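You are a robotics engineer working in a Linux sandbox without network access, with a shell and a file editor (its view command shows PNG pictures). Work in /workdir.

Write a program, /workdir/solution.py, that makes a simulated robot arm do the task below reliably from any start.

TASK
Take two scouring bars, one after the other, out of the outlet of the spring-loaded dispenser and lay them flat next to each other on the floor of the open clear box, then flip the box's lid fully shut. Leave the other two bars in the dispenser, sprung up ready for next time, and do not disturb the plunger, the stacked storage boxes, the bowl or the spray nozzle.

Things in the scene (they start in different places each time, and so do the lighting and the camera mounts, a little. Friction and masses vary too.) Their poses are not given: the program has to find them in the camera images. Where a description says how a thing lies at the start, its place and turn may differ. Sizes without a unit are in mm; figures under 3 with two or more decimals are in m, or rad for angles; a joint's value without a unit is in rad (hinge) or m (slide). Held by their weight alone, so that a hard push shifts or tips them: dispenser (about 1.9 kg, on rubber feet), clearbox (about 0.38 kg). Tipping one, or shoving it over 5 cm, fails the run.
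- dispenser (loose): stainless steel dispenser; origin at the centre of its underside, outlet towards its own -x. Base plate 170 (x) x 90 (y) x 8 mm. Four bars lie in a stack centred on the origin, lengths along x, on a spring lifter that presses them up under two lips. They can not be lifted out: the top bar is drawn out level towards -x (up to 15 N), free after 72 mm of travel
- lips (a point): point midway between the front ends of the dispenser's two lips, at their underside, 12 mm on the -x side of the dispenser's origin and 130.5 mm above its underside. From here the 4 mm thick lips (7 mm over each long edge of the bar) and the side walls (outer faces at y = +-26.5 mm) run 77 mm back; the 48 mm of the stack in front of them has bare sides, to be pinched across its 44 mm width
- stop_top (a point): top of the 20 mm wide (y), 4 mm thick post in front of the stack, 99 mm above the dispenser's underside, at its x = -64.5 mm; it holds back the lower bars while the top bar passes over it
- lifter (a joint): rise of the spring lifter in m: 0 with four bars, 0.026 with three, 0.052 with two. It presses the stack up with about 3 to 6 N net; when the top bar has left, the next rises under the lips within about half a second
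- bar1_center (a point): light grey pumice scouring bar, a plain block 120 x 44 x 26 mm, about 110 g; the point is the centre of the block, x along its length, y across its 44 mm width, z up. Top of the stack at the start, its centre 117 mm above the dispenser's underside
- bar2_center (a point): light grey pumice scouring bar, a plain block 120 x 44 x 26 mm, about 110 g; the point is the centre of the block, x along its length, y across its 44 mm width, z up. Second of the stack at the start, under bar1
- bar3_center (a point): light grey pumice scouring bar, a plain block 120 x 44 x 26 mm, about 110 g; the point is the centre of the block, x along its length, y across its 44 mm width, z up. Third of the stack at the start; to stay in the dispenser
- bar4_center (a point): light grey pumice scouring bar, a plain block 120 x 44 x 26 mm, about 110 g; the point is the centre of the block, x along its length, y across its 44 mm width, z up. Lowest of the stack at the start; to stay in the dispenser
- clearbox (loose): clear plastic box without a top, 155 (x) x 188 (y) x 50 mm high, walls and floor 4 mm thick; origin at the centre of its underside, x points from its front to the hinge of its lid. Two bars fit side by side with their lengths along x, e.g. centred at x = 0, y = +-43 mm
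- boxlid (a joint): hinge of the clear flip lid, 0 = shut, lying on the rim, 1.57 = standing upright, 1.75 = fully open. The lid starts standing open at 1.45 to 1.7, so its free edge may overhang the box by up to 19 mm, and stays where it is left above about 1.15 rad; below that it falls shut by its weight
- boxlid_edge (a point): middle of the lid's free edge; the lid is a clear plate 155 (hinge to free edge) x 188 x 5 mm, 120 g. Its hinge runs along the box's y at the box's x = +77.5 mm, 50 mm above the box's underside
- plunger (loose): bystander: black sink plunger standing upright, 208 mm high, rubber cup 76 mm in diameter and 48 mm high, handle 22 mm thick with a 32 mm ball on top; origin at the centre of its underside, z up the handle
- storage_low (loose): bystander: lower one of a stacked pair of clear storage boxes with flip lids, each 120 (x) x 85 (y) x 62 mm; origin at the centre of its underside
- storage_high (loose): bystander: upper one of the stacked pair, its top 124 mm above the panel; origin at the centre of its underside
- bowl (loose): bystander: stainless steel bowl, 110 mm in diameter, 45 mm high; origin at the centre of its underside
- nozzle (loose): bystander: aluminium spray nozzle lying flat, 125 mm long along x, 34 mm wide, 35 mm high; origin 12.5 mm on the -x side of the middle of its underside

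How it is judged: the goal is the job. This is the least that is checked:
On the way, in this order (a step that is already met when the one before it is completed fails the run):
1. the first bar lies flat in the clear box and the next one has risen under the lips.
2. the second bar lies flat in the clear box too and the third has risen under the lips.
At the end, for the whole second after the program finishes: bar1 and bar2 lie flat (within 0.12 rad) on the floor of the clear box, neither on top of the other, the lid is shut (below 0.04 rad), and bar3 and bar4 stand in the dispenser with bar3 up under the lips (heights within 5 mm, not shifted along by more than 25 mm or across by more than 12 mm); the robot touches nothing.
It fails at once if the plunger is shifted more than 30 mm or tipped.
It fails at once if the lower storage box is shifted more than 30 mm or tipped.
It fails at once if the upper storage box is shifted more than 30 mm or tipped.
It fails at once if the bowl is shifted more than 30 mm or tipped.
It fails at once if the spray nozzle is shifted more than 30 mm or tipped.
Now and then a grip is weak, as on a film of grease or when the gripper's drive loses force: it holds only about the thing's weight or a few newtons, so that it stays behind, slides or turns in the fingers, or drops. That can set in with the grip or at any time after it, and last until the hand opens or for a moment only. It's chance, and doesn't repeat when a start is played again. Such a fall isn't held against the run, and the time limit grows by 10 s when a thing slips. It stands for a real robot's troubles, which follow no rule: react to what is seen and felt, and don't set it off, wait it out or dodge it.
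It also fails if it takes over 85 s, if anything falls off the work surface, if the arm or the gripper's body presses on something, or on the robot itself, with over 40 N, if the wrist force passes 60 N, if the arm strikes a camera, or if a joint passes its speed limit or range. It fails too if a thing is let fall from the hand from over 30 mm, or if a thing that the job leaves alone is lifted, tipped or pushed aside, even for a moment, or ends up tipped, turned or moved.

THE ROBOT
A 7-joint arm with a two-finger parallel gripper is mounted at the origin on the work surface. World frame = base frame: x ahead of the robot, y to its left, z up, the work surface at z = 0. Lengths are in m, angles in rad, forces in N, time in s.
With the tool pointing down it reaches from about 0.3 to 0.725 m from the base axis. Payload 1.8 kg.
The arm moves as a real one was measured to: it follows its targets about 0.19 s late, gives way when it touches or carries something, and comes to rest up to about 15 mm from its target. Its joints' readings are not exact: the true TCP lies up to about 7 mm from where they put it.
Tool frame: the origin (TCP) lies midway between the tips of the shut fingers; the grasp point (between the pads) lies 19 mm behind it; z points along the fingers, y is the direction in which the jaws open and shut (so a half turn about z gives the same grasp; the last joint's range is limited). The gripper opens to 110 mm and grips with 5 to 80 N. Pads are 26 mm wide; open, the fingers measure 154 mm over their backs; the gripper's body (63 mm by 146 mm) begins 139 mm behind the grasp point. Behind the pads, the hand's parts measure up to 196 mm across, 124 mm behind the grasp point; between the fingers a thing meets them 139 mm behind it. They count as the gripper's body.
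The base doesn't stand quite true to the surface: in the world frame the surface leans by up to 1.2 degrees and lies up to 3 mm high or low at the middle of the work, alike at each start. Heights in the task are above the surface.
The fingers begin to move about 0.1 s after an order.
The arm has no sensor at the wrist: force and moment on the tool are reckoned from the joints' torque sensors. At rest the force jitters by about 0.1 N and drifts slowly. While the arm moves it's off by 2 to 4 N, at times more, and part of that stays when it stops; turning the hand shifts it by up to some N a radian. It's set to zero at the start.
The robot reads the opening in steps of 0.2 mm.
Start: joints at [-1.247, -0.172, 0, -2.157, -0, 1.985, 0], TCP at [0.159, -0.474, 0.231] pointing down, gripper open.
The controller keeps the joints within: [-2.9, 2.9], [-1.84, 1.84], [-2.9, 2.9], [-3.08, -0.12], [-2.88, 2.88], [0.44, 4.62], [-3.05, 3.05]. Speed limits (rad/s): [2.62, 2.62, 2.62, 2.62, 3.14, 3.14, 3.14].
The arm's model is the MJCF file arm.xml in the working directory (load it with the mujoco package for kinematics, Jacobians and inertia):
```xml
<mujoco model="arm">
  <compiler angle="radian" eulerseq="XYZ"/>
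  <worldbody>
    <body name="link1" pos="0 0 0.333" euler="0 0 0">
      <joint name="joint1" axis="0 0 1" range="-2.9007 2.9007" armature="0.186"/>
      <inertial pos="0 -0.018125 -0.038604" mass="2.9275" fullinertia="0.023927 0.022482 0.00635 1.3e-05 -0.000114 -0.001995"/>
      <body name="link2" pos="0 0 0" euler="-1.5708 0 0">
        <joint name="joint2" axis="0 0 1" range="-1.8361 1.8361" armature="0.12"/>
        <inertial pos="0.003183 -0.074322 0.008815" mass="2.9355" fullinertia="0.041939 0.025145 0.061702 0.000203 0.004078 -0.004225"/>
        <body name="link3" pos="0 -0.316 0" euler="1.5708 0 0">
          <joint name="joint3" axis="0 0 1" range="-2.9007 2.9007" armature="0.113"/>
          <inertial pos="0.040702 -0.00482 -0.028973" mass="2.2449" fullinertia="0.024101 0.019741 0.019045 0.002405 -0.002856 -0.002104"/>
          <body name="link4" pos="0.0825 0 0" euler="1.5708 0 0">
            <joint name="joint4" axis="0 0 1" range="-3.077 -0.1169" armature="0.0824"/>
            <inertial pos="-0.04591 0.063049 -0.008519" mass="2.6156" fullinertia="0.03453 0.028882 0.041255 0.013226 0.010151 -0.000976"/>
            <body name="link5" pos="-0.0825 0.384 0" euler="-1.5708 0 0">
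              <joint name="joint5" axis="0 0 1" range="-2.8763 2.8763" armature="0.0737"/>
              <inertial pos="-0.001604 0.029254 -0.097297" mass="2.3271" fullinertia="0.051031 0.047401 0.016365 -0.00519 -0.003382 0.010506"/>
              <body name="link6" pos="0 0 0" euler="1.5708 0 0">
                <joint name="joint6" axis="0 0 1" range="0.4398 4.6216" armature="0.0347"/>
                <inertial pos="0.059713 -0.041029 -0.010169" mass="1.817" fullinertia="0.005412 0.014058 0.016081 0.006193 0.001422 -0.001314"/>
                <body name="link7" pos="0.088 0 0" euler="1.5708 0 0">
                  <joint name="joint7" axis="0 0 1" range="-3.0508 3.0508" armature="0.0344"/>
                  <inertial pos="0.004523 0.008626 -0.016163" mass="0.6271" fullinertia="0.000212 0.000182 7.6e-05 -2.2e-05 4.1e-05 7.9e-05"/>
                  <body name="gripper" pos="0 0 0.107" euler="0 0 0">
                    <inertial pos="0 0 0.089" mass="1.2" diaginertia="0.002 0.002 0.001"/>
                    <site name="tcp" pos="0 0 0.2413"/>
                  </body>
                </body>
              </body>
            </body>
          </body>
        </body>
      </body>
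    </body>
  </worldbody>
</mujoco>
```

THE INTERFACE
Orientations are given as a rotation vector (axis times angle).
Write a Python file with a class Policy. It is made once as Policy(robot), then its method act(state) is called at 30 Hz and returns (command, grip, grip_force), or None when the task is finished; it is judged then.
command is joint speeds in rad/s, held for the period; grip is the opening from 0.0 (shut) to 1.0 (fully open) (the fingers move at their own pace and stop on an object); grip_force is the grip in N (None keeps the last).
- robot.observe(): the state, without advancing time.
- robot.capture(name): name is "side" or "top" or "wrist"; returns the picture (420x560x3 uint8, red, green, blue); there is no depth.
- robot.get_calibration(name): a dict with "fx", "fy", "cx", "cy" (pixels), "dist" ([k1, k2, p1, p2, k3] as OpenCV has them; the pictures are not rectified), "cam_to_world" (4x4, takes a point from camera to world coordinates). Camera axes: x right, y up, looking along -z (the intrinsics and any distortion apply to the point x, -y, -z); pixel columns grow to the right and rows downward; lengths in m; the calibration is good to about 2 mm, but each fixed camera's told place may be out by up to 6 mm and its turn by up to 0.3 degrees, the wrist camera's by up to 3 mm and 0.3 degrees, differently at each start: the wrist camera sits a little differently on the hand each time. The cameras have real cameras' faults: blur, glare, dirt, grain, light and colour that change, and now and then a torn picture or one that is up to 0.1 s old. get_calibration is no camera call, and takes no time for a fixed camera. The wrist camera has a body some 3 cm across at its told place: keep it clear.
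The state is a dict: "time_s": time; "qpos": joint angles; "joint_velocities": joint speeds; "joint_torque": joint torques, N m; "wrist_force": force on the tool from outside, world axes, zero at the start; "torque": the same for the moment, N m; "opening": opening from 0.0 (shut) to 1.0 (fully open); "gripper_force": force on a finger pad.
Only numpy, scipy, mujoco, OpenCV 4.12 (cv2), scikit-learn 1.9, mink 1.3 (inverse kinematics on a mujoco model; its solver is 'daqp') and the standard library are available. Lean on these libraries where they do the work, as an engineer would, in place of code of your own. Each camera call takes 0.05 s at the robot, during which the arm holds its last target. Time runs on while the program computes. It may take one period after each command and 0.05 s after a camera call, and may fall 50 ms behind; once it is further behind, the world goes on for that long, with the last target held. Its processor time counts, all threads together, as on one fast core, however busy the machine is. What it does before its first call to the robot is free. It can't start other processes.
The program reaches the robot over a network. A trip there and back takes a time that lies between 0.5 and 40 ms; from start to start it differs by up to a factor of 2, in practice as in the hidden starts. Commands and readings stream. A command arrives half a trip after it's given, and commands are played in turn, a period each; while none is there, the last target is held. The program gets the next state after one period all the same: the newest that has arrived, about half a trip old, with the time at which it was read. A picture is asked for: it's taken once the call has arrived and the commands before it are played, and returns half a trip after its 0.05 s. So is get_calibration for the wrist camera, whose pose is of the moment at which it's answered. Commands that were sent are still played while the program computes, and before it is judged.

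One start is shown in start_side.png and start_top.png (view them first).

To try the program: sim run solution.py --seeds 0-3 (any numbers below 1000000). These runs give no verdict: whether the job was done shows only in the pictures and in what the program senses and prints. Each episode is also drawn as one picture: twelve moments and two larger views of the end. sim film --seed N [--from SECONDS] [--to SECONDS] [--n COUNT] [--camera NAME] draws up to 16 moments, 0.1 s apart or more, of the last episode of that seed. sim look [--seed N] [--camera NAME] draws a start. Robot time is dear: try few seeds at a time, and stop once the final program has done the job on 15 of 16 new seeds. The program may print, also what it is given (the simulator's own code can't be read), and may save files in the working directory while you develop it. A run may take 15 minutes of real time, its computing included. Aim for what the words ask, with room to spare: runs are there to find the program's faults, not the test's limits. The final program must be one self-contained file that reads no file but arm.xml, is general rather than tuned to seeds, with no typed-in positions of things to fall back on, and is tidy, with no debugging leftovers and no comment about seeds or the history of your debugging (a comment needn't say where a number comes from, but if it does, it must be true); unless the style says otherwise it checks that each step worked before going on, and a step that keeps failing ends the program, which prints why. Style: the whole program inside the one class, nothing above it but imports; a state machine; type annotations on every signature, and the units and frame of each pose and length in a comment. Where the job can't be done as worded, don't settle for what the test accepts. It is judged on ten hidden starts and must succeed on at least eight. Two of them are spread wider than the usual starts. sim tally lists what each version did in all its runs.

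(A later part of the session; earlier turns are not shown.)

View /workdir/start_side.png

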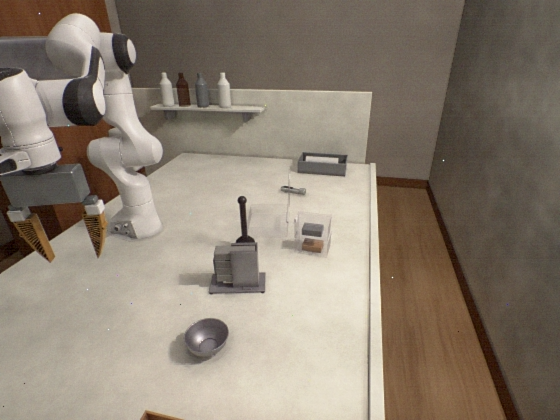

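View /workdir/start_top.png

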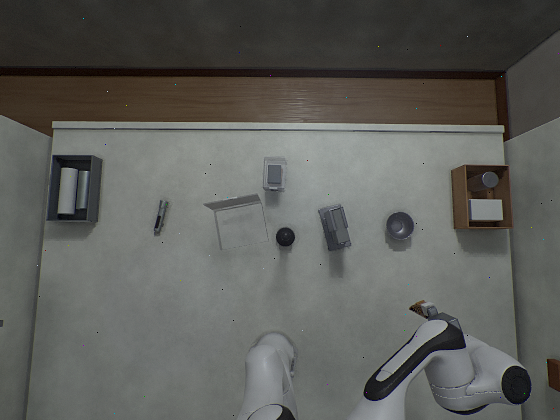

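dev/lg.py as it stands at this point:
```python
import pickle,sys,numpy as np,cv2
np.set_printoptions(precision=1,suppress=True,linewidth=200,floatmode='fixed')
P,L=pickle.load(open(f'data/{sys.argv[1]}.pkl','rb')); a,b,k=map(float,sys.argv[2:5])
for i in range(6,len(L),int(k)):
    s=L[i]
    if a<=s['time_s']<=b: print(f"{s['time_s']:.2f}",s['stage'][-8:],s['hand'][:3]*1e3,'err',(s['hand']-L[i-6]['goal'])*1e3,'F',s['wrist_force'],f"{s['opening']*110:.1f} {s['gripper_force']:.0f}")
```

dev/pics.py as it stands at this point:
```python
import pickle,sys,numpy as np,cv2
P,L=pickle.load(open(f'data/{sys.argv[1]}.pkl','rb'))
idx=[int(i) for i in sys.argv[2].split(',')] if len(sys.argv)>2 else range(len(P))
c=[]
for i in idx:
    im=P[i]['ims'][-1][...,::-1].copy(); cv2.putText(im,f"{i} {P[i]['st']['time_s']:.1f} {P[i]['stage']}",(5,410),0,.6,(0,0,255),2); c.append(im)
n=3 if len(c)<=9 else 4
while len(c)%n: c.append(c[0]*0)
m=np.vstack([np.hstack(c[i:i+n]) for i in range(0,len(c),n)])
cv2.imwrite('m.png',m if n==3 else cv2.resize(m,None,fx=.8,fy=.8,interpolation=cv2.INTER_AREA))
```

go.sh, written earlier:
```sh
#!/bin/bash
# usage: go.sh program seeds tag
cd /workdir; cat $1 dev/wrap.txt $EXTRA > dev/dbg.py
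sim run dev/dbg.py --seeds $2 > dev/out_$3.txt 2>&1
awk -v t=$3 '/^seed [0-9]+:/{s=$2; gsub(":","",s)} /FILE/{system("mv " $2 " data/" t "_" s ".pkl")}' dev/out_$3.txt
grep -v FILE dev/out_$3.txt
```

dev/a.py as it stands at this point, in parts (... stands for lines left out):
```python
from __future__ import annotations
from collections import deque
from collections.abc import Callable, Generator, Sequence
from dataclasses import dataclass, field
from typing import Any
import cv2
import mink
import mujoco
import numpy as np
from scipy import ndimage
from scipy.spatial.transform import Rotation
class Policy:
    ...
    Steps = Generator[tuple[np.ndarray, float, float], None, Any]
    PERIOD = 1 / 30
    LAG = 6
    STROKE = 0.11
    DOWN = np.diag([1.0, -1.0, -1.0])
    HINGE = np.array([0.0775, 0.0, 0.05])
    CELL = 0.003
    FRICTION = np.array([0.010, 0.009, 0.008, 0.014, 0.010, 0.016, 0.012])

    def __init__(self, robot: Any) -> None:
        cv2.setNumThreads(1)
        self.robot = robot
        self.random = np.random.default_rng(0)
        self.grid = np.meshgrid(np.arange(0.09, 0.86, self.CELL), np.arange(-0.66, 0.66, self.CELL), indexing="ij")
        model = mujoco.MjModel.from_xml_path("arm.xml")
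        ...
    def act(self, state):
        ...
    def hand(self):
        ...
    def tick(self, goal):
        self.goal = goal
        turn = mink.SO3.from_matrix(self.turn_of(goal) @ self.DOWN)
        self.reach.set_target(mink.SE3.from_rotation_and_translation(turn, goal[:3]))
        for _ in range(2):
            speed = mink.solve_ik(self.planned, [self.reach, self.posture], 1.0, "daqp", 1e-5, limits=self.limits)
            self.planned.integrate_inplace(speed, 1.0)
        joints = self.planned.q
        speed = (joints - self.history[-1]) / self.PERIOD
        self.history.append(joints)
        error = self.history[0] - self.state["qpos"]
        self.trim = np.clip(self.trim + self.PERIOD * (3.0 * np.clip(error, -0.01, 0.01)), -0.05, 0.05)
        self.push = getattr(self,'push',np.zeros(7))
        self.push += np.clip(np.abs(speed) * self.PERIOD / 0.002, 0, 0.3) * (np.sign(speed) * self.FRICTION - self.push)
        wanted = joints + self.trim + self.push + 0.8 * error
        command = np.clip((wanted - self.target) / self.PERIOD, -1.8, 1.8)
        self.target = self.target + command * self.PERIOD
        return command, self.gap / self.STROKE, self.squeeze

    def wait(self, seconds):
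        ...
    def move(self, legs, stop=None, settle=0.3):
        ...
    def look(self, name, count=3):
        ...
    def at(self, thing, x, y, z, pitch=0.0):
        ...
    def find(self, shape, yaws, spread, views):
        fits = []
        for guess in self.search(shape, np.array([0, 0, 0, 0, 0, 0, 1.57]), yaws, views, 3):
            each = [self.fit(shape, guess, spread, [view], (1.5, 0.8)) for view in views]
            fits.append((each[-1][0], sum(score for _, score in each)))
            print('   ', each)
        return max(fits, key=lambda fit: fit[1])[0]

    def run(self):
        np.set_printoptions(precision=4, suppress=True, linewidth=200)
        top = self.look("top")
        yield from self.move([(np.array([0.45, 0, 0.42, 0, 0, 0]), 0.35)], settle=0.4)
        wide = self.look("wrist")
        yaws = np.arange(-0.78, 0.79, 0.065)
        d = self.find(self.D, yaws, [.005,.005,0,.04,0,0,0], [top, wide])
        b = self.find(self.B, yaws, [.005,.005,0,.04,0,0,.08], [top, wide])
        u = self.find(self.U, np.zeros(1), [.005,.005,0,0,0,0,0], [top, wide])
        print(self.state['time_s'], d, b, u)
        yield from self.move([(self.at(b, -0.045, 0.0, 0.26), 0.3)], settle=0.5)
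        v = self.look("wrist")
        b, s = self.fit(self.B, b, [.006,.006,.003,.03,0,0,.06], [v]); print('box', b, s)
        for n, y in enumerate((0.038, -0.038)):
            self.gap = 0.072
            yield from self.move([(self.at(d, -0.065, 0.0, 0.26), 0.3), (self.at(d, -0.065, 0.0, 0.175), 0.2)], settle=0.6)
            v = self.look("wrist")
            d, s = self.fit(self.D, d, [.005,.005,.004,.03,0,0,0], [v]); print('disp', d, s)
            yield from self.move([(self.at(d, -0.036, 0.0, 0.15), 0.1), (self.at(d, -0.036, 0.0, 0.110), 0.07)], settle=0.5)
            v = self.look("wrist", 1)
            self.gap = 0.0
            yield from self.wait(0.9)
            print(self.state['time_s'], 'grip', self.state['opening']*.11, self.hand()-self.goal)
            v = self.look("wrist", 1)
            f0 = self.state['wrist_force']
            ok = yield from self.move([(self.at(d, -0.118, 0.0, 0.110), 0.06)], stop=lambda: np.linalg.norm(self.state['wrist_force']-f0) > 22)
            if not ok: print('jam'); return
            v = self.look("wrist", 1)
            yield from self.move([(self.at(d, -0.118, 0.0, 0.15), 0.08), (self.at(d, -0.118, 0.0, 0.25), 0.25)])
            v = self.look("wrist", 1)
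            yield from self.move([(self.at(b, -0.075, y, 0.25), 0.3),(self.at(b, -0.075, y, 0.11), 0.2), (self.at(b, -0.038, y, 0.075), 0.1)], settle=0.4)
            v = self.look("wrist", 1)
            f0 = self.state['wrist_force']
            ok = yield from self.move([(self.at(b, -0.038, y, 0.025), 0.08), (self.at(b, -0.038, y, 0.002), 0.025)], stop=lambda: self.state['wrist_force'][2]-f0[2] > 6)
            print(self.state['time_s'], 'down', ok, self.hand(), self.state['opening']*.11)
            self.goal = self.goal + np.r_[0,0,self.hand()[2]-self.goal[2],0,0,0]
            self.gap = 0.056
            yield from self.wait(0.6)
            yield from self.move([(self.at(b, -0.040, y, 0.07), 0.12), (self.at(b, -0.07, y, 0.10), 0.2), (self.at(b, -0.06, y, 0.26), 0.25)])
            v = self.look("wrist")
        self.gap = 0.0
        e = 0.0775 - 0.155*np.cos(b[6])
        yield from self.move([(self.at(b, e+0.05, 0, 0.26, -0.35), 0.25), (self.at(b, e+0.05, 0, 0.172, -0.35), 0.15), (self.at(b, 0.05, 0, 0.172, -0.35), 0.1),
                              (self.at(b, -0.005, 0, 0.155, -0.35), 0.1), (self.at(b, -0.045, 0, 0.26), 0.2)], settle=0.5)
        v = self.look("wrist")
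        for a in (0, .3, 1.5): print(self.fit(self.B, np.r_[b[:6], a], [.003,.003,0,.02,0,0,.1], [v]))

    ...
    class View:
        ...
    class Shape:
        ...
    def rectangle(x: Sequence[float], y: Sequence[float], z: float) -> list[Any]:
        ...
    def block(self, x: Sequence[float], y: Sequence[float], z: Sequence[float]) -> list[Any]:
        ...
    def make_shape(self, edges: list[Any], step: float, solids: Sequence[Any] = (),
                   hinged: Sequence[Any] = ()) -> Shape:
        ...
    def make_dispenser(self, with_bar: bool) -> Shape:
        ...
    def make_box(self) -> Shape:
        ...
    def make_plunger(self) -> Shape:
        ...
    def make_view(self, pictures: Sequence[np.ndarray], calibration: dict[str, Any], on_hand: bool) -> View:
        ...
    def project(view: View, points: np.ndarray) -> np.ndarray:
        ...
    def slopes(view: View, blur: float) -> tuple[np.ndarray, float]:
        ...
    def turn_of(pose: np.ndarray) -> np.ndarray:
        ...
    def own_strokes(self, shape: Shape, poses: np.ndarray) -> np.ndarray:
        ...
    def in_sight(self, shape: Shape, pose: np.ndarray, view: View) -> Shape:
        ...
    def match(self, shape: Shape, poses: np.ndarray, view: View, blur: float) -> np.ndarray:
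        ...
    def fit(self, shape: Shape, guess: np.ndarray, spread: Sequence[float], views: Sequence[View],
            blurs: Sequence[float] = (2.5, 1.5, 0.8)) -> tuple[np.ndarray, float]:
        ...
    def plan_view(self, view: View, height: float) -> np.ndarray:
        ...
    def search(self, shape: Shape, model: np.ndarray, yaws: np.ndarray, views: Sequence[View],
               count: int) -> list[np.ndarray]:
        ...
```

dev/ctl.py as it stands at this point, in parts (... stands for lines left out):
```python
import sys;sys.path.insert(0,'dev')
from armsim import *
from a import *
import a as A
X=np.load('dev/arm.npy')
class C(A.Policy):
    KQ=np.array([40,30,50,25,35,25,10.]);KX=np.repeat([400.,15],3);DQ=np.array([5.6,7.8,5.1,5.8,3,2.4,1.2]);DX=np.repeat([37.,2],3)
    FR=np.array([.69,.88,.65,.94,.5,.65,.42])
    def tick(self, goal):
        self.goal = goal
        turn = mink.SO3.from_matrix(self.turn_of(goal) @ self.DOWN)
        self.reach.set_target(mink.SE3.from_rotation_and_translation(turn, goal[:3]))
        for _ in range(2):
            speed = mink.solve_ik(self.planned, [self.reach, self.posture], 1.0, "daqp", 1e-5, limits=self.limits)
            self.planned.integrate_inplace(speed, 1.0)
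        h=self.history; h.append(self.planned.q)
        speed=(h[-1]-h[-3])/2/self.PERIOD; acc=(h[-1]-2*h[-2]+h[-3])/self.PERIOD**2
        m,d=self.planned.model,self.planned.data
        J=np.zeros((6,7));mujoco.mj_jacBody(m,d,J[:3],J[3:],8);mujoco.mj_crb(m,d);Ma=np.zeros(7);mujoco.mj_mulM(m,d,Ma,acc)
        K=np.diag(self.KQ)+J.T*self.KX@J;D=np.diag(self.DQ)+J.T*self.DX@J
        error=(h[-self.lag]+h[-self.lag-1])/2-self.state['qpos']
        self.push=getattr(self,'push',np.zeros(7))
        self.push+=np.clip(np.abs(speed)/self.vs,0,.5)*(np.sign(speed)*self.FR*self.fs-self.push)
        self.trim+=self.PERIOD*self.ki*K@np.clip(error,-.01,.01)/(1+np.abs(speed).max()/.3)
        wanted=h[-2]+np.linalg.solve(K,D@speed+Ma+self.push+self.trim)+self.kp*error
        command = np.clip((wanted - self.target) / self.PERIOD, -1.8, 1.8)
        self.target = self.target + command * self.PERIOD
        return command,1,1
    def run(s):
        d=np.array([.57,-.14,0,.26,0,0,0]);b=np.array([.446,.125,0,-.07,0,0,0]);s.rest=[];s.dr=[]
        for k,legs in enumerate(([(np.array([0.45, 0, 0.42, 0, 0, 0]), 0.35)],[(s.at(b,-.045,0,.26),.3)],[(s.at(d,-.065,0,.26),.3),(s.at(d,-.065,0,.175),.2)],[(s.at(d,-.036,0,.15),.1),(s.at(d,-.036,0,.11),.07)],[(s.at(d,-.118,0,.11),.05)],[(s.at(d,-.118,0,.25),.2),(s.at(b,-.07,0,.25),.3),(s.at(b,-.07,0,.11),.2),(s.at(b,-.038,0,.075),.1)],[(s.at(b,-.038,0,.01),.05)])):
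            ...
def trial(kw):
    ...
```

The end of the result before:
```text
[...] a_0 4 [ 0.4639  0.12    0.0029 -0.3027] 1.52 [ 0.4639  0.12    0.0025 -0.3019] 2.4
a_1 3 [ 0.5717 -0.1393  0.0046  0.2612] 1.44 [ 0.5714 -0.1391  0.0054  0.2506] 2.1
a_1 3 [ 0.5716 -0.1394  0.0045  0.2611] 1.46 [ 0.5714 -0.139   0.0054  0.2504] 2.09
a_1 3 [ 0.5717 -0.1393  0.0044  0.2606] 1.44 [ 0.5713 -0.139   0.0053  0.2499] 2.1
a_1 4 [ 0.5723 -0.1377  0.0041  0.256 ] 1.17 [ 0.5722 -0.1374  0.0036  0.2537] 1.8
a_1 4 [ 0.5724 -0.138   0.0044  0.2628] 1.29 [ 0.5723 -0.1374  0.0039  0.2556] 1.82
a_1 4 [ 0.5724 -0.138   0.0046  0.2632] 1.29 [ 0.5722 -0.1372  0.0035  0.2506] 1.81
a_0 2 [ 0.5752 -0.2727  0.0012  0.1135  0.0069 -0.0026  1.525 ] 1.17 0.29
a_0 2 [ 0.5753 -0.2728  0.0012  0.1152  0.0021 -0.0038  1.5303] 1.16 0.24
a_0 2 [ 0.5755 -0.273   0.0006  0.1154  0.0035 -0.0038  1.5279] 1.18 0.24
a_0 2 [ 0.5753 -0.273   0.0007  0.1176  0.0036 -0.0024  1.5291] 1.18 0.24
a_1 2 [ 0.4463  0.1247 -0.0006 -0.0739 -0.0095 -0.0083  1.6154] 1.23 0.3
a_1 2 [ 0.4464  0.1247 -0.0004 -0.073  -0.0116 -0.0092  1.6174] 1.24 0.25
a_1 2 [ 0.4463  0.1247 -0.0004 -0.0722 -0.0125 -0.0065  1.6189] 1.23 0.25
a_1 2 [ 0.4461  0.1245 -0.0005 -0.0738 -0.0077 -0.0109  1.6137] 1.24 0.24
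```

```bash
cd /workdir; python - <<'E'
s=open('dev/top.txt').read()
s=s.replace('''    FRICTION = np.array([0.010, 0.009, 0.008, 0.014, 0.010, 0.016, 0.012])
''','''    KQ=np.array([40,30,50,25,35,25,10.]);KX=np.repeat([400.,15],3);DQ=np.array([5.6,7.8,5.1,5.8,3,2.4,1.2]);DX=np.repeat([37.,2],3)
    FR=np.array([.69,.88,.65,.94,.5,.65,.42])*.95
    FINE=((6,2.5),(3,2.5),(2,1.5),(1.2,1.5),(.8,1.5),(.6,.8),(.4,.8),(.3,.8),(.2,.8),(.12,.8))
    ROUGH=((2,1.5),(1,1.5),(.6,.8),(.3,.8))
    comply=None
''').replace('LAG = 6','LAG = 5')
a=s.index('        joints = self.planned.q');b=s.index('        command = np.clip')
s=s[:a]+'''        h=self.history; h.append(self.planned.q)
        speed=(h[-1]-h[-3])/2/self.PERIOD; acc=(h[-1]-2*h[-2]+h[-3])/self.PERIOD**2
        m,d=self.planned.model,self.planned.data
        J=np.zeros((6,7));mujoco.mj_jacSite(m,d,J[:3],J[3:],0);Jt=J.copy()
        mujoco.mj_jacBody(m,d,J[:3],J[3:],8);mujoco.mj_crb(m,d);Ma=np.zeros(7);mujoco.mj_mulM(m,d,Ma,acc)
        K=np.diag(self.KQ)+J.T*self.KX@J;D=np.diag(self.DQ)+J.T*self.DX@J
        error=h[0]-self.state['qpos']
        if self.comply is not None:
            axes=self.turn_of(goal)[:,1:]; A=axes.T@Jt[:3]
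            error=error-np.linalg.pinv(Jt)[:,:3]@axes@(A@error)
            self.trim+=self.PERIOD*2.5*A.T@(axes.T@(self.state['wrist_force']-self.comply))
        self.push=getattr(self,'push',np.zeros(7))
        self.push+=np.clip(np.abs(speed)/.03,0,.5)*(np.sign(speed)*self.FR-self.push)
        self.trim+=self.PERIOD*1.5*K@np.clip(error,-.01,.01)/(1+np.abs(speed).max()/.3)
        wanted=h[-2]+np.linalg.solve(K,D@speed+Ma+self.push+self.trim)+.4*error
'''+s[b:]
s=s.replace("[view], (1.5, 0.8))","view, self.ROUGH)").replace("            print('   ', each)\n","")
s=s.replace("[.006,.006,.003,.03,0,0,.06], [v])","[.006,.006,.003,.03,.008,.008,.06], v)").replace("[.003,.003,0,.02,0,0,.1], [v]","[.003,.003,0,.02,0,0,.1], v")
s=s.replace('''d, s = self.fit(self.D, d, [.005,.005,.004,.03,0,0,0], [v]); print('disp', d, s)
''','''d, s = self.fit(self.D, d, [.005,.005,.004,.03,0,0,0], v); print('disp', d, s)
            d, s = self.fit(self.make_dispenser(False), d, [.002,.002,.003,.015,0,0,0], v, self.FINE[3:]); print('lips', d, s)
            if n == 0:
                self.gap = 0.038
                yield from self.move([(self.at(d, 0.005, 0.0, 0.165), 0.12), (self.at(d, 0.005, 0.0, 0.146), 0.06)], settle=0.3)
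                f0 = self.state['wrist_force']
                ok = yield from self.move([(self.at(d, 0.005, 0.0, 0.120), 0.015)], stop=lambda: self.state['wrist_force'][2]-f0[2] > 5)
                print('touch', ok, self.hand()[2]-0.1345-d[2]); d[2] = self.hand()[2]-0.1345
                self.gap = 0.07
                yield from self.move([(self.at(d, 0.0, 0.0, 0.155), 0.1)], settle=0)
''')
s=s.replace("0.110","0.112")
s=s.replace('''            self.gap = 0.0
            yield from self.wait(0.9)''','''            self.gap = 0.0
            self.comply = self.state['wrist_force'] + [0,0,2]
            yield from self.wait(0.7)''')
s=s.replace('''            ok = yield from self.move([(self.at(d, -0.118, 0.0, 0.112), 0.06)]''','''            yield from self.move([(self.at(d, -0.061, 0.0, 0.112), 0.04)], settle=0.15)
            q, s = self.fit(self.make_dispenser(False), d, [.012,.003,.002,.015,0,0,0], self.look("wrist", 1)); print('moved', q-d, s)
            if np.linalg.norm(q[:2]-d[:2]) > 0.01: return
            ok = yield from self.move([(self.at(d, -0.118, 0.0, 0.112), 0.05)]''')
s=s.replace('''            if not ok: print('jam'); return
''','''            if not ok: print('jam'); return
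            self.comply = None
''')
open('dev/top.txt','w').write(s)
E
cat dev/head.txt dev/top.txt dev/vision.txt > dev/b.py; dev/go.sh dev/b.py 0-1 b;  python dev/lg.py b_1 8 27 4;python dev/pics.py b_1
```

View /workdir/m.png

```text
seed 0: ran (54.73 s, 1.28 s of it while the program computed)
  peaks (forces smoothed over 0.04 s; joint_speed as a share of its limit): {'wrist_N': 5.64, 'joint_speed': 0.38}
  printed:
    2.7583 [ 0.4671  0.1138  0.     -0.3131  0.      0.      1.57  ] [ 0.5791 -0.2731  0.      0.1109  0.      0.      1.5341] [ 0.4488 -0.0057  0.      0.      0.      0.      1.57  ]
    box [ 0.5814 -0.2714  0.0033  0.1228  0.0015 -0.0094  1.5264] 1.121077537536621
    disp [ 0.4637  0.1193  0.0008 -0.3103  0.      0.      1.57  ] 1.9984084367752075
    lips [ 0.4636  0.1194  0.0025 -0.3158  0.      0.      1.57  ] 2.5519211292266846
    touch False -0.0023136455834515753
    15.9583 grip 0.041436651583710404 [-0.0002  0.0003 -0.0005 -0.0003 -0.0001  0.0001]
    moved [-0.0015  0.0007 -0.0002  0.0015  0.      0.      0.    ] 2.09948468208313
    26.35 down False [ 0.539  -0.2384  0.015   0.1229  0.0001 -0.0009] 0.041436651583710404
    disp [ 0.4637  0.1193  0.0018 -0.3158  0.      0.      1.57  ] 1.8622984886169434
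    lips [ 0.4637  0.1193  0.0027 -0.3157  0.      0.      1.57  ] 2.428245782852173
    35.2167 grip 0.0412524886877828 [-0.0001 -0.0003 -0.0001  0.0016 -0.0007 -0.0006]
    moved [-0.001   0.0009 -0.0003  0.0013  0.      0.      0.    ] 2.0588293075561523
    45.7083 down False [ 0.5485 -0.3133  0.0186  0.1232 -0.0006  0.0004] 0.0412524886877828
    (array([ 0.5824, -0.2708,  0.0033,  0.1312,  0.0015, -0.0094, -0.1809]), 0.6808847784996033)
    (array([ 0.5822, -0.2708,  0.0033,  0.1314,  0.0015, -0.0094, -0.0135]), 0.6191019415855408)
    (array([ 0.5824, -0.2709,  0.0033,  0.1322,  0.0015, -0.0094,  1.4761]), 0.5282521843910217)
seed 1: ran (53.03 s, 1.23 s of it while the program computed)
  peaks (forces smoothed over 0.04 s; joint_speed as a share of its limit): {'wrist_N': 9.61, 'joint_speed': 0.4}
  printed:
    2.75 [ 0.5717 -0.1437  0.      0.234   0.      0.      1.57  ] [ 0.4467  0.1207  0.     -0.0765  0.      0.      1.611 ] [ 0.4433 -0.0452  0.      0.      0.      0.      1.57  ]
    box [ 0.4464  0.1253 -0.0007 -0.075  -0.0109 -0.0076  1.6171] 1.2425658702850342
    disp [ 0.5716 -0.1394  0.0055  0.2527  0.      0.      1.57  ] 1.758283257484436
    lips [ 0.5714 -0.1392  0.0053  0.2487  0.      0.      1.57  ] 2.103959798812866
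    touch False -0.002038548201384072
    15.2583 grip 0.041436651583710404 [-0.0003  0.0001 -0.0006 -0.0003 -0.0007  0.001 ]
    moved [-0.0003  0.0014  0.001   0.0079  0.      0.      0.    ] 1.8795543909072876
    25.4333 down False [ 0.4117  0.1651  0.0101 -0.0753 -0.0004 -0.0007] 0.041436651583710404
    disp [ 0.5713 -0.1394  0.005   0.2552  0.      0.      1.57  ] 1.6569162607192993
    lips [ 0.5713 -0.1392  0.0048  0.2506  0.      0.      1.57  ] 2.1806375980377197
    34.0833 grip 0.0412524886877828 [-0.0002  0.     -0.0002 -0.0005  0.0005 -0.0008]
    moved [-0.0001  0.0012 -0.0006  0.0058  0.      0.      0.    ] 2.0090584754943848
    43.8833 down False [ 0.4058  0.0894  0.0123 -0.0753 -0.0003 -0.0004] 0.0412524886877828
    (array([ 0.4464,  0.1251, -0.0007, -0.0756, -0.0109, -0.0076,  0.0217]), 1.0548334121704102)
    (array([ 0.4464,  0.1251, -0.0007, -0.076 , -0.0109, -0.0076,  0.0274]), 1.0517572164535522)
    (array([ 0.4463,  0.1251, -0.0007, -0.0757, -0.0109, -0.0076,  1.464 ]), 0.8605902791023254)
seed 0 drawn, picture: /workdir/pics/film_18_0.png
seed 1 drawn, picture: /workdir/pics/film_18_1.png
2 run
8.04  [ 508.1 -159.1  175.6] err [-0.4 -0.3  0.6 -0.3 -0.9 -0.5] F [2.7 6.6 1.7] 72.0 0
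8.18  [ 508.0 -159.1  175.4] err [-0.4 -0.3  0.4 -0.3 -0.7 -0.4] F [2.8 7.3 1.8] 72.0 0
8.65  [ 508.0 -159.1  175.2] err [-0.4 -0.3  0.2 -0.3 -0.5 -0.2] F [2.1 7.1 1.6] 72.0 0
8.78  [ 508.1 -159.1  175.2] err [-0.4 -0.3  0.2 -0.3 -0.5 -0.2] F [2.0 7.4 1.7] 55.1 0
8.92  [ 510.1 -158.7  174.7] err [ 0.5 -0.3 -0.3  1.0 -0.4 -0.2] F [-0.6  7.0  0.5] 39.0 0
9.05  [ 521.0 -155.5  174.3] err [ 3.8  0.6 -0.1  1.4 -1.5 -0.9] F [1.6 7.6 0.9] 38.1 0
9.18  [ 536.1 -150.4  173.7] err [ 5.0  1.4  0.3  0.9 -0.7 -0.5] F [ 2.0  8.0 -0.0] 37.9 0
9.32  [ 551.1 -145.7  172.8] err [ 4.9  1.5  0.4  0.8 -0.4 -0.3] F [1.1 7.7 1.0] 37.9 0
9.45  [ 565.1 -141.7  171.3] err [ 4.1  0.9 -0.1  0.5 -0.2 -0.3] F [2.4 7.1 0.7] 37.9 0
9.58  [ 573.4 -139.0  167.5] err [ 1.0  0.2 -1.1 -0.3  1.6  0.6] F [1.3 8.6 0.8] 37.9 0
9.72  [ 575.6 -138.2  161.3] err [-0.5 -0.2 -1.4 -0.6  2.1  0.8] F [1.0 8.2 1.0] 37.9 0
9.85  [ 576.7 -138.2  155.1] err [ 0.5 -0.2 -0.7 -0.5 -0.7 -0.7] F [ 1.1  7.1 -0.2] 37.9 0
9.98  [ 576.3 -138.0  151.9] err [ 0.0 -0.0 -0.0 -0.4 -0.7 -0.6] F [ 1.1  6.9 -0.9] 37.9 0
10.12  [ 575.9 -137.9  151.3] err [-0.4  0.0 -0.0 -0.4 -0.0 -0.3] F [1.7 7.0 0.1] 37.9 0
10.25  [ 575.9 -137.9  151.3] err [-0.4  0.0 -0.0 -0.4 -0.1 -0.4] F [2.0 6.8 0.2] 37.9 0
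10.38  [ 575.9 -137.9  151.3] err [-0.3  0.0 -0.0 -0.5 -0.2 -0.4] F [2.1 6.8 0.3] 37.9 0
10.52  [ 575.9 -137.9  151.3] err [-0.3  0.0 -0.0 -0.4 -0.2 -0.4] F [2.2 6.9 0.7] 37.9 0
10.65  [ 576.1 -137.9  150.7] err [-0.2  0.0 -0.1 -0.4 -0.2 -0.4] F [2.1 7.2 0.3] 37.9 0
10.78  [ 576.2 -138.0  149.1] err [-0.1 -0.0 -0.2 -0.4 -0.2 -0.4] F [2.5 7.1 0.8] 37.9 0
10.92  [ 576.2 -138.0  147.0] err [-0.0 -0.0 -0.3 -0.4 -0.1 -0.4] F [ 2.2  7.8 -0.2] 37.9 0
11.05  [ 576.2 -138.0  144.9] err [-0.1 -0.0 -0.5 -0.4  0.0 -0.3] F [2.4 8.2 0.1] 37.9 0
11.18  [ 576.2 -138.0  142.8] err [-0.1 -0.0 -0.5 -0.4  0.1 -0.3] F [2.0 7.5 0.6] 37.9 0
11.32  [ 576.2 -138.0  140.9] err [-0.0 -0.1 -0.5 -0.4  0.1 -0.3] F [2.0 7.0 0.4] 37.9 0
11.45  [ 576.3 -138.0  138.9] err [-0.0 -0.1 -0.4 -0.4  0.0 -0.3] F [2.1 6.8 0.8] 37.9 0
11.58  [ 576.4 -138.0  138.2] err [ 0.2 -0.1  0.8 -0.4 -0.4 -0.5] F [1.8 7.4 3.5] 37.9 1
11.72  [ 576.5 -138.0  138.1] err [ 0.2 -0.1  2.8 -0.4 -0.6 -0.6] F [1.0 7.1 3.7] 37.9 2
11.85  [ 576.5 -138.1  137.8] err [ 0.2 -0.1  4.5 -0.4 -1.1 -0.9] F [-0.0  6.8  6.1] 37.9 3
11.98  [ 576.6 -138.1  137.7] err [ 0.3 -0.1  6.3 -0.6 -1.5 -1.1] F [-0.5  7.6  7.4] 38.5 4
12.12  [ 576.4 -135.1  136.5] err [ 0.1  2.8  5.5  1.8 -0.5  1.3] F [2.4 7.7 0.2] 66.3 0
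12.25  [ 575.4 -135.6  136.0] err [-0.3  2.5  2.0  0.7  0.7  1.9] F [ 2.0  7.6 -0.3] 69.8 0
12.38  [ 574.3 -137.8  140.8] err [ 0.2  0.7 -2.3 -1.8  1.6  2.4] F [ 1.9  7.4 -1.3] 70.0 0
12.52  [ 572.8 -140.0  148.7] err [ 0.5 -1.0 -4.7 -0.9  3.0  3.1] F [1.1 7.7 1.1] 70.0 0
12.65  [ 572.5 -140.4  154.3] err [ 1.0 -1.3 -3.6 -0.1  1.9  2.5] F [1.1 8.5 0.6] 70.0 0
12.78  [ 572.3 -140.4  157.4] err [ 0.9 -1.2 -0.9 -0.1  0.1  1.6] F [ 0.2  7.7 -0.6] 70.0 0
12.92  [ 570.2 -140.2  158.1] err [-0.3 -0.8 -0.0  0.0  0.0  1.5] F [ 2.9  7.3 -0.2] 70.0 0
13.05  [ 561.2 -141.1  155.7] err [-2.9 -0.1 -1.5  0.4  0.8  1.9] F [2.3 8.6 0.2] 70.0 0
13.18  [ 548.8 -144.1  152.8] err [-3.6 -0.1 -2.8  0.3  1.0  2.0] F [ 1.2  7.7 -0.4] 70.0 0
13.32  [ 539.6 -146.9  149.1] err [-2.0 -0.2 -3.6  0.1  0.8  1.9] F [1.4 7.9 1.1] 70.0 0
13.45  [ 536.5 -147.7  142.6] err [-0.4  0.2 -3.8  0.1  0.2  1.5] F [1.8 8.1 1.6] 70.0 0
13.58  [ 535.8 -147.5  135.1] err [-0.7  0.5 -2.5  0.1 -0.7  1.0] F [1.2 7.1 0.4] 70.0 0
13.72  [ 535.8 -147.6  126.6] err [-0.8  0.5 -2.1  0.1 -1.1  0.7] F [ 1.0  8.1 -0.2] 70.0 0
13.85  [ 536.0 -147.6  118.8] err [-0.5  0.4 -1.7  0.0 -0.9  0.9] F [ 1.3  8.6 -0.3] 70.0 0
13.98  [ 536.2 -147.7  115.2] err [-0.4  0.3 -0.8  0.0 -0.6  1.0] F [1.4 7.8 0.2] 70.0 0
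14.12  [ 536.3 -147.7  114.8] err [-0.3  0.3 -0.5  0.0 -0.7  1.0] F [1.6 7.7 0.7] 70.0 0
14.25  [ 536.3 -147.7  114.8] err [-0.2  0.3 -0.5  0.0 -0.7  1.0] F [1.6 7.8 0.7] 70.0 0
14.38  [ 536.3 -147.7  114.8] err [-0.2  0.3 -0.5  0.1 -0.7  1.0] F [1.4 7.7 0.5] 70.0 0
14.62  [ 536.3 -147.7  114.8] err [-0.2  0.3 -0.5  0.0 -0.7  1.0] F [1.5 7.9 0.5] 70.0 0
14.76  [ 536.3 -147.7  114.8] err [-0.3  0.3 -0.5  0.0 -0.7  1.0] F [1.4 8.1 0.5] 53.0 0
14.89  [ 536.3 -147.9  114.7] err [-0.2  0.1 -0.6 -0.3 -0.8  0.9] F [1.4 8.5 1.2] 41.4 60
15.03  [ 536.3 -147.9  114.7] err [-0.3  0.1 -0.6 -0.3 -0.7  1.0] F [1.3 8.2 1.9] 41.4 60
15.16  [ 536.2 -147.9  114.7] err [-0.3  0.1 -0.6 -0.3 -0.7  1.0] F [1.2 8.1 2.3] 41.4 60
15.40  [ 536.2 -147.9  114.7] err [-0.3  0.1 -0.6 -0.3 -0.7  1.0] F [1.3 8.1 2.4] 41.4 60
15.53  [ 536.2 -147.9  114.7] err [-0.3  0.1 -0.6 -0.3 -0.7  1.0] F [1.2 8.0 2.4] 41.4 60
15.67  [ 536.2 -147.9  114.6] err [-0.2  0.2 -0.7 -0.3 -0.6  1.0] F [1.4 7.6 3.1] 41.4 60
15.80  [ 536.0 -147.9  114.6] err [ 1.5  0.7 -0.7 -0.2 -3.3 -0.5] F [3.4 8.2 1.4] 41.4 60
15.93  [ 534.9 -147.9  114.3] err [ 4.7  1.8 -1.0  0.6 -8.0 -3.2] F [3.7 8.3 2.4] 41.4 60
16.07  [ 530.1 -148.8  114.2] err [ 5.0  2.1 -1.1  1.1 -7.0 -2.7] F [4.5 8.0 2.5] 41.4 60
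16.20  [ 523.4 -150.7  114.2] err [ 3.5  1.5 -1.1  1.3 -5.0 -1.6] F [3.9 8.2 2.4] 41.4 60
16.33  [ 518.0 -152.6  114.1] err [ 2.8  0.9 -1.2  1.0 -4.5 -1.4] F [4.4 7.9 1.8] 41.4 60
16.47  [ 515.7 -153.2  114.0] err [ 3.0  0.9 -1.3  0.7 -4.4 -1.4] F [4.2 7.7 2.4] 41.4 60
16.71  [ 515.2 -153.4  113.9] err [ 2.9  0.7 -1.4  0.7 -4.3 -1.3] F [3.6 8.5 3.1] 41.4 60
16.84  [ 515.0 -153.5  113.9] err [ 2.7  0.6 -1.4  0.7 -4.2 -1.2] F [3.6 8.4 2.9] 41.4 60
16.98  [ 514.2 -153.8  114.0] err [ 2.1  0.5 -1.3  0.5 -4.0 -1.1] F [3.8 8.0 2.2] 41.4 60
17.11  [ 510.8 -154.8  113.9] err [ 1.0  0.0 -1.4  0.1 -3.6 -0.9] F [4.8 8.9 2.1] 41.4 60
17.24  [ 504.8 -156.6  113.8] err [ 0.4 -0.4 -1.5 -0.1 -3.4 -0.8] F [4.5 8.4 1.9] 41.4 60
17.38  [ 498.4 -158.3  113.7] err [ 0.3 -0.5 -1.6 -0.2 -3.1 -0.7] F [5.1 8.1 1.5] 41.4 60
17.51  [ 491.9 -160.0  113.5] err [ 0.1 -0.6 -1.8 -0.3 -2.9 -0.6] F [4.6 7.5 1.4] 41.4 60
17.64  [ 485.5 -161.8  113.2] err [-0.0 -0.8 -2.1 -0.3 -2.8 -0.6] F [4.3 8.6 2.0] 41.4 60
17.77  [ 479.0 -163.6  113.1] err [-0.2 -1.0 -2.2 -0.4 -2.6 -0.5] F [4.4 9.4 2.9] 41.4 60
17.91  [ 472.5 -165.2  112.9] err [-0.3 -1.0 -2.4 -0.5 -2.4 -0.4] F [4.1 7.9 2.4] 41.4 60
18.04  [ 466.2 -166.6  112.8] err [-0.3 -0.8 -2.5 -0.4 -2.3 -0.4] F [4.1 8.3 2.5] 41.4 60
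18.18  [ 461.2 -168.4  113.9] err [ 0.5 -1.1 -1.4 -0.3 -3.4 -1.2] F [3.6 7.4 4.1] 41.4 60
18.31  [ 459.0 -169.4  115.3] err [ 1.5 -1.3 -0.0 -0.2 -5.0 -2.3] F [3.5 7.3 3.9] 41.4 60
18.44  [ 459.0 -169.6  116.1] err [ 2.0 -1.3  0.8  0.4 -6.4 -3.3] F [2.0 8.5 4.3] 41.4 60
18.57  [ 459.1 -169.6  116.5] err [ 2.1 -1.4  1.2  0.7 -7.0 -3.8] F [2.2 8.7 3.5] 41.4 60
18.82  [ 459.2 -169.6  116.9] err [ 2.1 -1.4  1.6  1.1 -7.6 -4.1] F [2.5 8.2 3.5] 41.4 60
18.95  [ 458.9 -169.5  117.1] err [ 1.8 -1.3  1.7  1.1 -7.2 -3.9] F [4.0 7.0 2.9] 41.4 60
19.08  [ 457.5 -169.4  121.0] err [ 0.5 -1.2  3.1  0.3 -3.4 -1.1] F [3.4 7.0 2.2] 41.4 60
19.22  [ 456.6 -169.4  129.3] err [-0.4 -1.2  3.8 -0.4  0.8  1.8] F [3.3 7.3 1.6] 41.4 60
19.35  [ 456.2 -169.3  138.1] err [-0.9 -1.1  2.6 -0.5  2.8  3.3] F [3.9 7.7 1.1] 41.4 60
19.48  [ 452.2 -168.0  146.3] err [-4.9  0.2 -0.1 -0.8 12.2  9.8] F [ 2.1  6.5 -2.5] 41.4 60
19.62  [ 450.2 -167.4  163.2] err [-6.9  0.8 -0.9 -0.9 17.3 13.4] F [ 1.4  7.2 -2.7] 41.4 60
19.75  [ 451.9 -168.0  192.4] err [-5.1  0.2  0.6 -0.8 15.0 11.8] F [ 1.5  6.7 -2.1] 41.4 60
19.88  [ 453.3 -168.5  223.9] err [-3.7 -0.3  1.6 -0.8 12.2 10.0] F [ 1.1  7.1 -0.5] 41.4 60
20.02  [ 452.9 -168.3  244.0] err [-4.1 -0.1 -1.4 -0.7 11.6  9.6] F [ 1.5  7.3 -0.0] 41.4 60
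20.15  [ 452.3 -168.1  248.9] err [-4.8  0.1 -4.1 -0.7 11.4  9.4] F [ 1.7  7.9 -1.8] 41.4 60
20.28  [ 452.3 -168.1  249.2] err [-4.8  0.1 -4.1 -0.7 10.9  9.1] F [ 1.6  7.5 -2.0] 41.4 60
20.52  [ 453.0 -168.4  250.1] err [-4.1 -0.2 -3.2 -0.7  9.4  8.1] F [ 2.2  7.2 -1.3] 41.4 60
20.66  [ 453.3 -168.4  250.5] err [-3.8 -0.2 -2.8 -0.7  8.6  7.5] F [ 2.1  5.6 -1.4] 41.4 60
20.79  [ 452.5 -162.0  251.1] err [-3.8  3.3 -2.1 -4.0  7.9  6.6] F [ 2.3  4.8 -0.5] 41.4 60
20.93  [ 446.6 -135.2  251.1] err [ -5.0  10.8  -2.0 -10.1   8.7   5.9] F [ 2.4  6.3 -0.1] 41.4 60
21.06  [438.0 -96.9 250.9] err [ -4.9  13.5  -1.7 -10.2   7.8   4.3] F [ 2.1  5.7 -0.3] 41.4 60
21.19  [429.0 -59.0 250.5] err [-4.5 12.9 -1.7 -9.9  5.8  2.6] F [ 2.5  7.2 -1.1] 41.4 60
21.32  [419.9 -21.8 249.6] err [ -4.2  11.6  -2.1 -10.5   4.4   1.7] F [ 2.4  5.9 -1.2] 41.4 60
21.46  [410.4  16.0 248.8] err [ -4.2  10.9  -2.5 -10.7   5.1   1.1] F [ 1.4  7.1 -0.3] 41.4 60
21.59  [401.0  54.4 248.2] err [ -4.2  10.8  -2.6 -10.6   5.6   0.4] F [ 2.8  5.4 -1.5] 41.4 60
21.73  [391.6  92.7 247.8] err [ -4.1  10.5  -2.5 -10.7   5.6  -0.4] F [ 2.4  6.0 -1.3] 41.4 60
21.86  [381.5 129.7 246.8] err [ -4.8   9.1  -3.0 -10.5   6.5  -1.5] F [ 1.3  6.6 -0.4] 41.4 60
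21.99  [375.4 157.4 240.3] err [-2.9  4.0 -5.3 -7.0  5.7 -1.8] F [2.6 8.8 0.9] 41.4 60
22.12  [374.1 166.8 221.0] err [-0.7 -0.8 -8.4 -3.2  4.9 -1.6] F [ 2.2  6.1 -0.8] 41.4 60
22.26  [373.7 167.3 195.2] err [-0.8 -1.5 -9.5 -2.5  5.8 -2.8] F [ 2.6  6.0 -1.4] 41.4 60
22.39  [373.5 167.1 169.5] err [-1.0 -1.7 -9.8 -2.2  6.0 -3.5] F [ 2.4  6.7 -0.2] 41.4 60
22.52  [373.7 167.0 144.4] err [-0.8 -1.8 -9.4 -2.3  5.3 -3.2] F [ 2.1  5.9 -0.3] 41.4 60
22.66  [374.8 167.2 121.2] err [-0.0 -1.6 -7.7 -3.0  4.4 -2.5] F [ 2.2  5.8 -1.5] 41.4 60
22.79  [379.5 167.4 104.9] err [ 1.3 -1.2 -4.7 -2.6  3.3 -2.0] F [ 1.7  6.4 -1.3] 41.4 60
22.93  [387.6 166.4  94.8] err [ 1.5 -1.6 -3.5 -1.2  2.5 -1.6] F [ 1.9  6.9 -0.9] 41.4 60
23.06  [397.3 165.5  86.7] err [ 2.0 -1.7 -2.9 -1.0  2.0 -1.4] F [ 1.8  6.8 -0.4] 41.4 60
23.19  [406.4 165.2  79.3] err [ 2.2 -1.4 -1.8 -1.0  1.2 -1.1] F [ 3.2  7.0 -1.1] 41.4 60
23.32  [410.8 165.0  75.1] err [ 0.8 -1.2 -0.5 -0.8  1.0 -1.1] F [ 1.8  5.4 -1.5] 41.4 60
23.46  [411.2 164.9  74.2] err [-0.2 -1.1 -0.1 -0.6  1.3 -1.2] F [ 2.3  6.0 -1.0] 41.4 60
23.59  [411.3 164.9  74.1] err [-0.1 -1.1 -0.1 -0.6  1.2 -1.1] F [ 2.3  6.3 -0.8] 41.4 60
23.73  [411.4 165.0  74.2] err [ 0.0 -1.0 -0.1 -0.5  0.8 -1.0] F [ 2.4  6.1 -1.0] 41.4 60
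23.97  [411.5 165.0  74.2] err [ 0.1 -1.0 -0.1 -0.5  0.6 -0.9] F [ 2.8  6.1 -0.9] 41.4 60
24.10  [411.5 165.1  73.8] err [ 0.1 -1.0 -0.4 -0.5  0.7 -0.9] F [ 1.7  5.1 -0.7] 41.4 60
24.23  [411.9 165.2  69.8] err [ 0.5 -0.8 -1.7 -0.4  0.6 -0.9] F [2.2 6.4 0.5] 41.4 60
24.37  [411.5 165.0  60.4] err [ 0.1 -1.0 -3.2 -0.5  0.7 -1.0] F [ 2.2  7.4 -1.4] 41.4 60
24.50  [411.1 164.9  49.7] err [-0.3 -1.2 -3.5 -0.4  1.1 -1.2] F [ 3.0  6.7 -1.0] 41.4 60
24.63  [411.2 164.9  39.4] err [-0.2 -1.1 -3.3 -0.4  0.8 -1.1] F [ 3.2  5.7 -1.0] 41.4 60
24.77  [411.5 165.0  29.9] err [ 0.1 -1.0 -2.5 -0.4  0.2 -0.9] F [ 2.5  5.8 -1.0] 41.4 60
24.90  [411.6 165.0  23.4] err [ 0.2 -1.0 -1.1 -0.4 -0.1 -0.8] F [ 3.1  6.0 -0.9] 41.4 60
25.03  [411.6 165.0  19.6] err [ 0.2 -1.0 -0.6 -0.4 -0.3 -0.7] F [ 3.1  5.5 -0.8] 41.4 60
25.17  [411.6 165.0  16.2] err [ 0.2 -1.0 -0.7 -0.3 -0.3 -0.7] F [2.8 6.3 0.5] 41.4 60
25.30  [411.6 165.0  12.9] err [ 0.2 -1.0 -0.7 -0.4 -0.2 -0.7] F [ 2.9  6.3 -0.5] 41.4 60
25.43  [411.7 165.1  10.1] err [ 0.3 -1.0 -0.2 -0.4 -0.4 -0.7] F [-2.8  3.9 12.0] 41.4 60
25.57  [412.3 165.3  10.1] err [ 0.9 -0.8  3.1 -0.3 -2.6  0.4] F [5.0 7.4 2.9] 42.0 21
25.70  [412.8 165.5  10.4] err [ 1.4 -0.6  0.3 -0.4 -4.1  1.1] F [ 2.8  6.1 -0.5] 55.1 0
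25.83  [412.8 165.5  10.4] err [ 1.4 -0.5  0.3 -0.3 -4.1  1.1] F [ 2.8  6.2 -0.0] 56.0 0
25.97  [412.8 165.5  10.4] err [ 1.4 -0.5  0.3 -0.3 -4.1  1.1] F [ 3.1  6.4 -0.1] 56.0 0
26.10  [412.8 165.5  10.4] err [ 1.4 -0.6  0.3 -0.3 -4.1  1.1] F [ 3.0  5.8 -0.4] 56.0 0
26.23  [412.7 165.5  10.4] err [ 1.3 -0.5  0.3 -0.1 -3.9  1.0] F [ 3.2  6.0 -0.8] 56.0 0
26.37  [411.3 165.2  12.7] err [-0.1 -0.9  1.4  0.3 -0.3 -0.7] F [ 2.1  6.4 -1.4] 56.0 0
26.50  [411.0 165.3  23.6] err [-0.1 -0.8  4.4  0.8  0.9 -1.3] F [ 2.6  6.1 -2.1] 56.0 0
26.63  [411.7 165.8  39.7] err [ 1.1 -0.3  5.9  1.1 -0.7 -0.5] F [ 1.8  6.2 -0.1] 56.0 0
26.77  [411.1 165.8  55.5] err [ 1.1 -0.4  5.9  1.6 -0.9 -0.4] F [3.4 5.7 0.5] 56.0 0
26.90  [405.7 166.6  71.5] err [-1.3  0.3  6.0  1.2  0.0 -0.8] F [ 3.0  5.8 -0.1] 56.0 0
```

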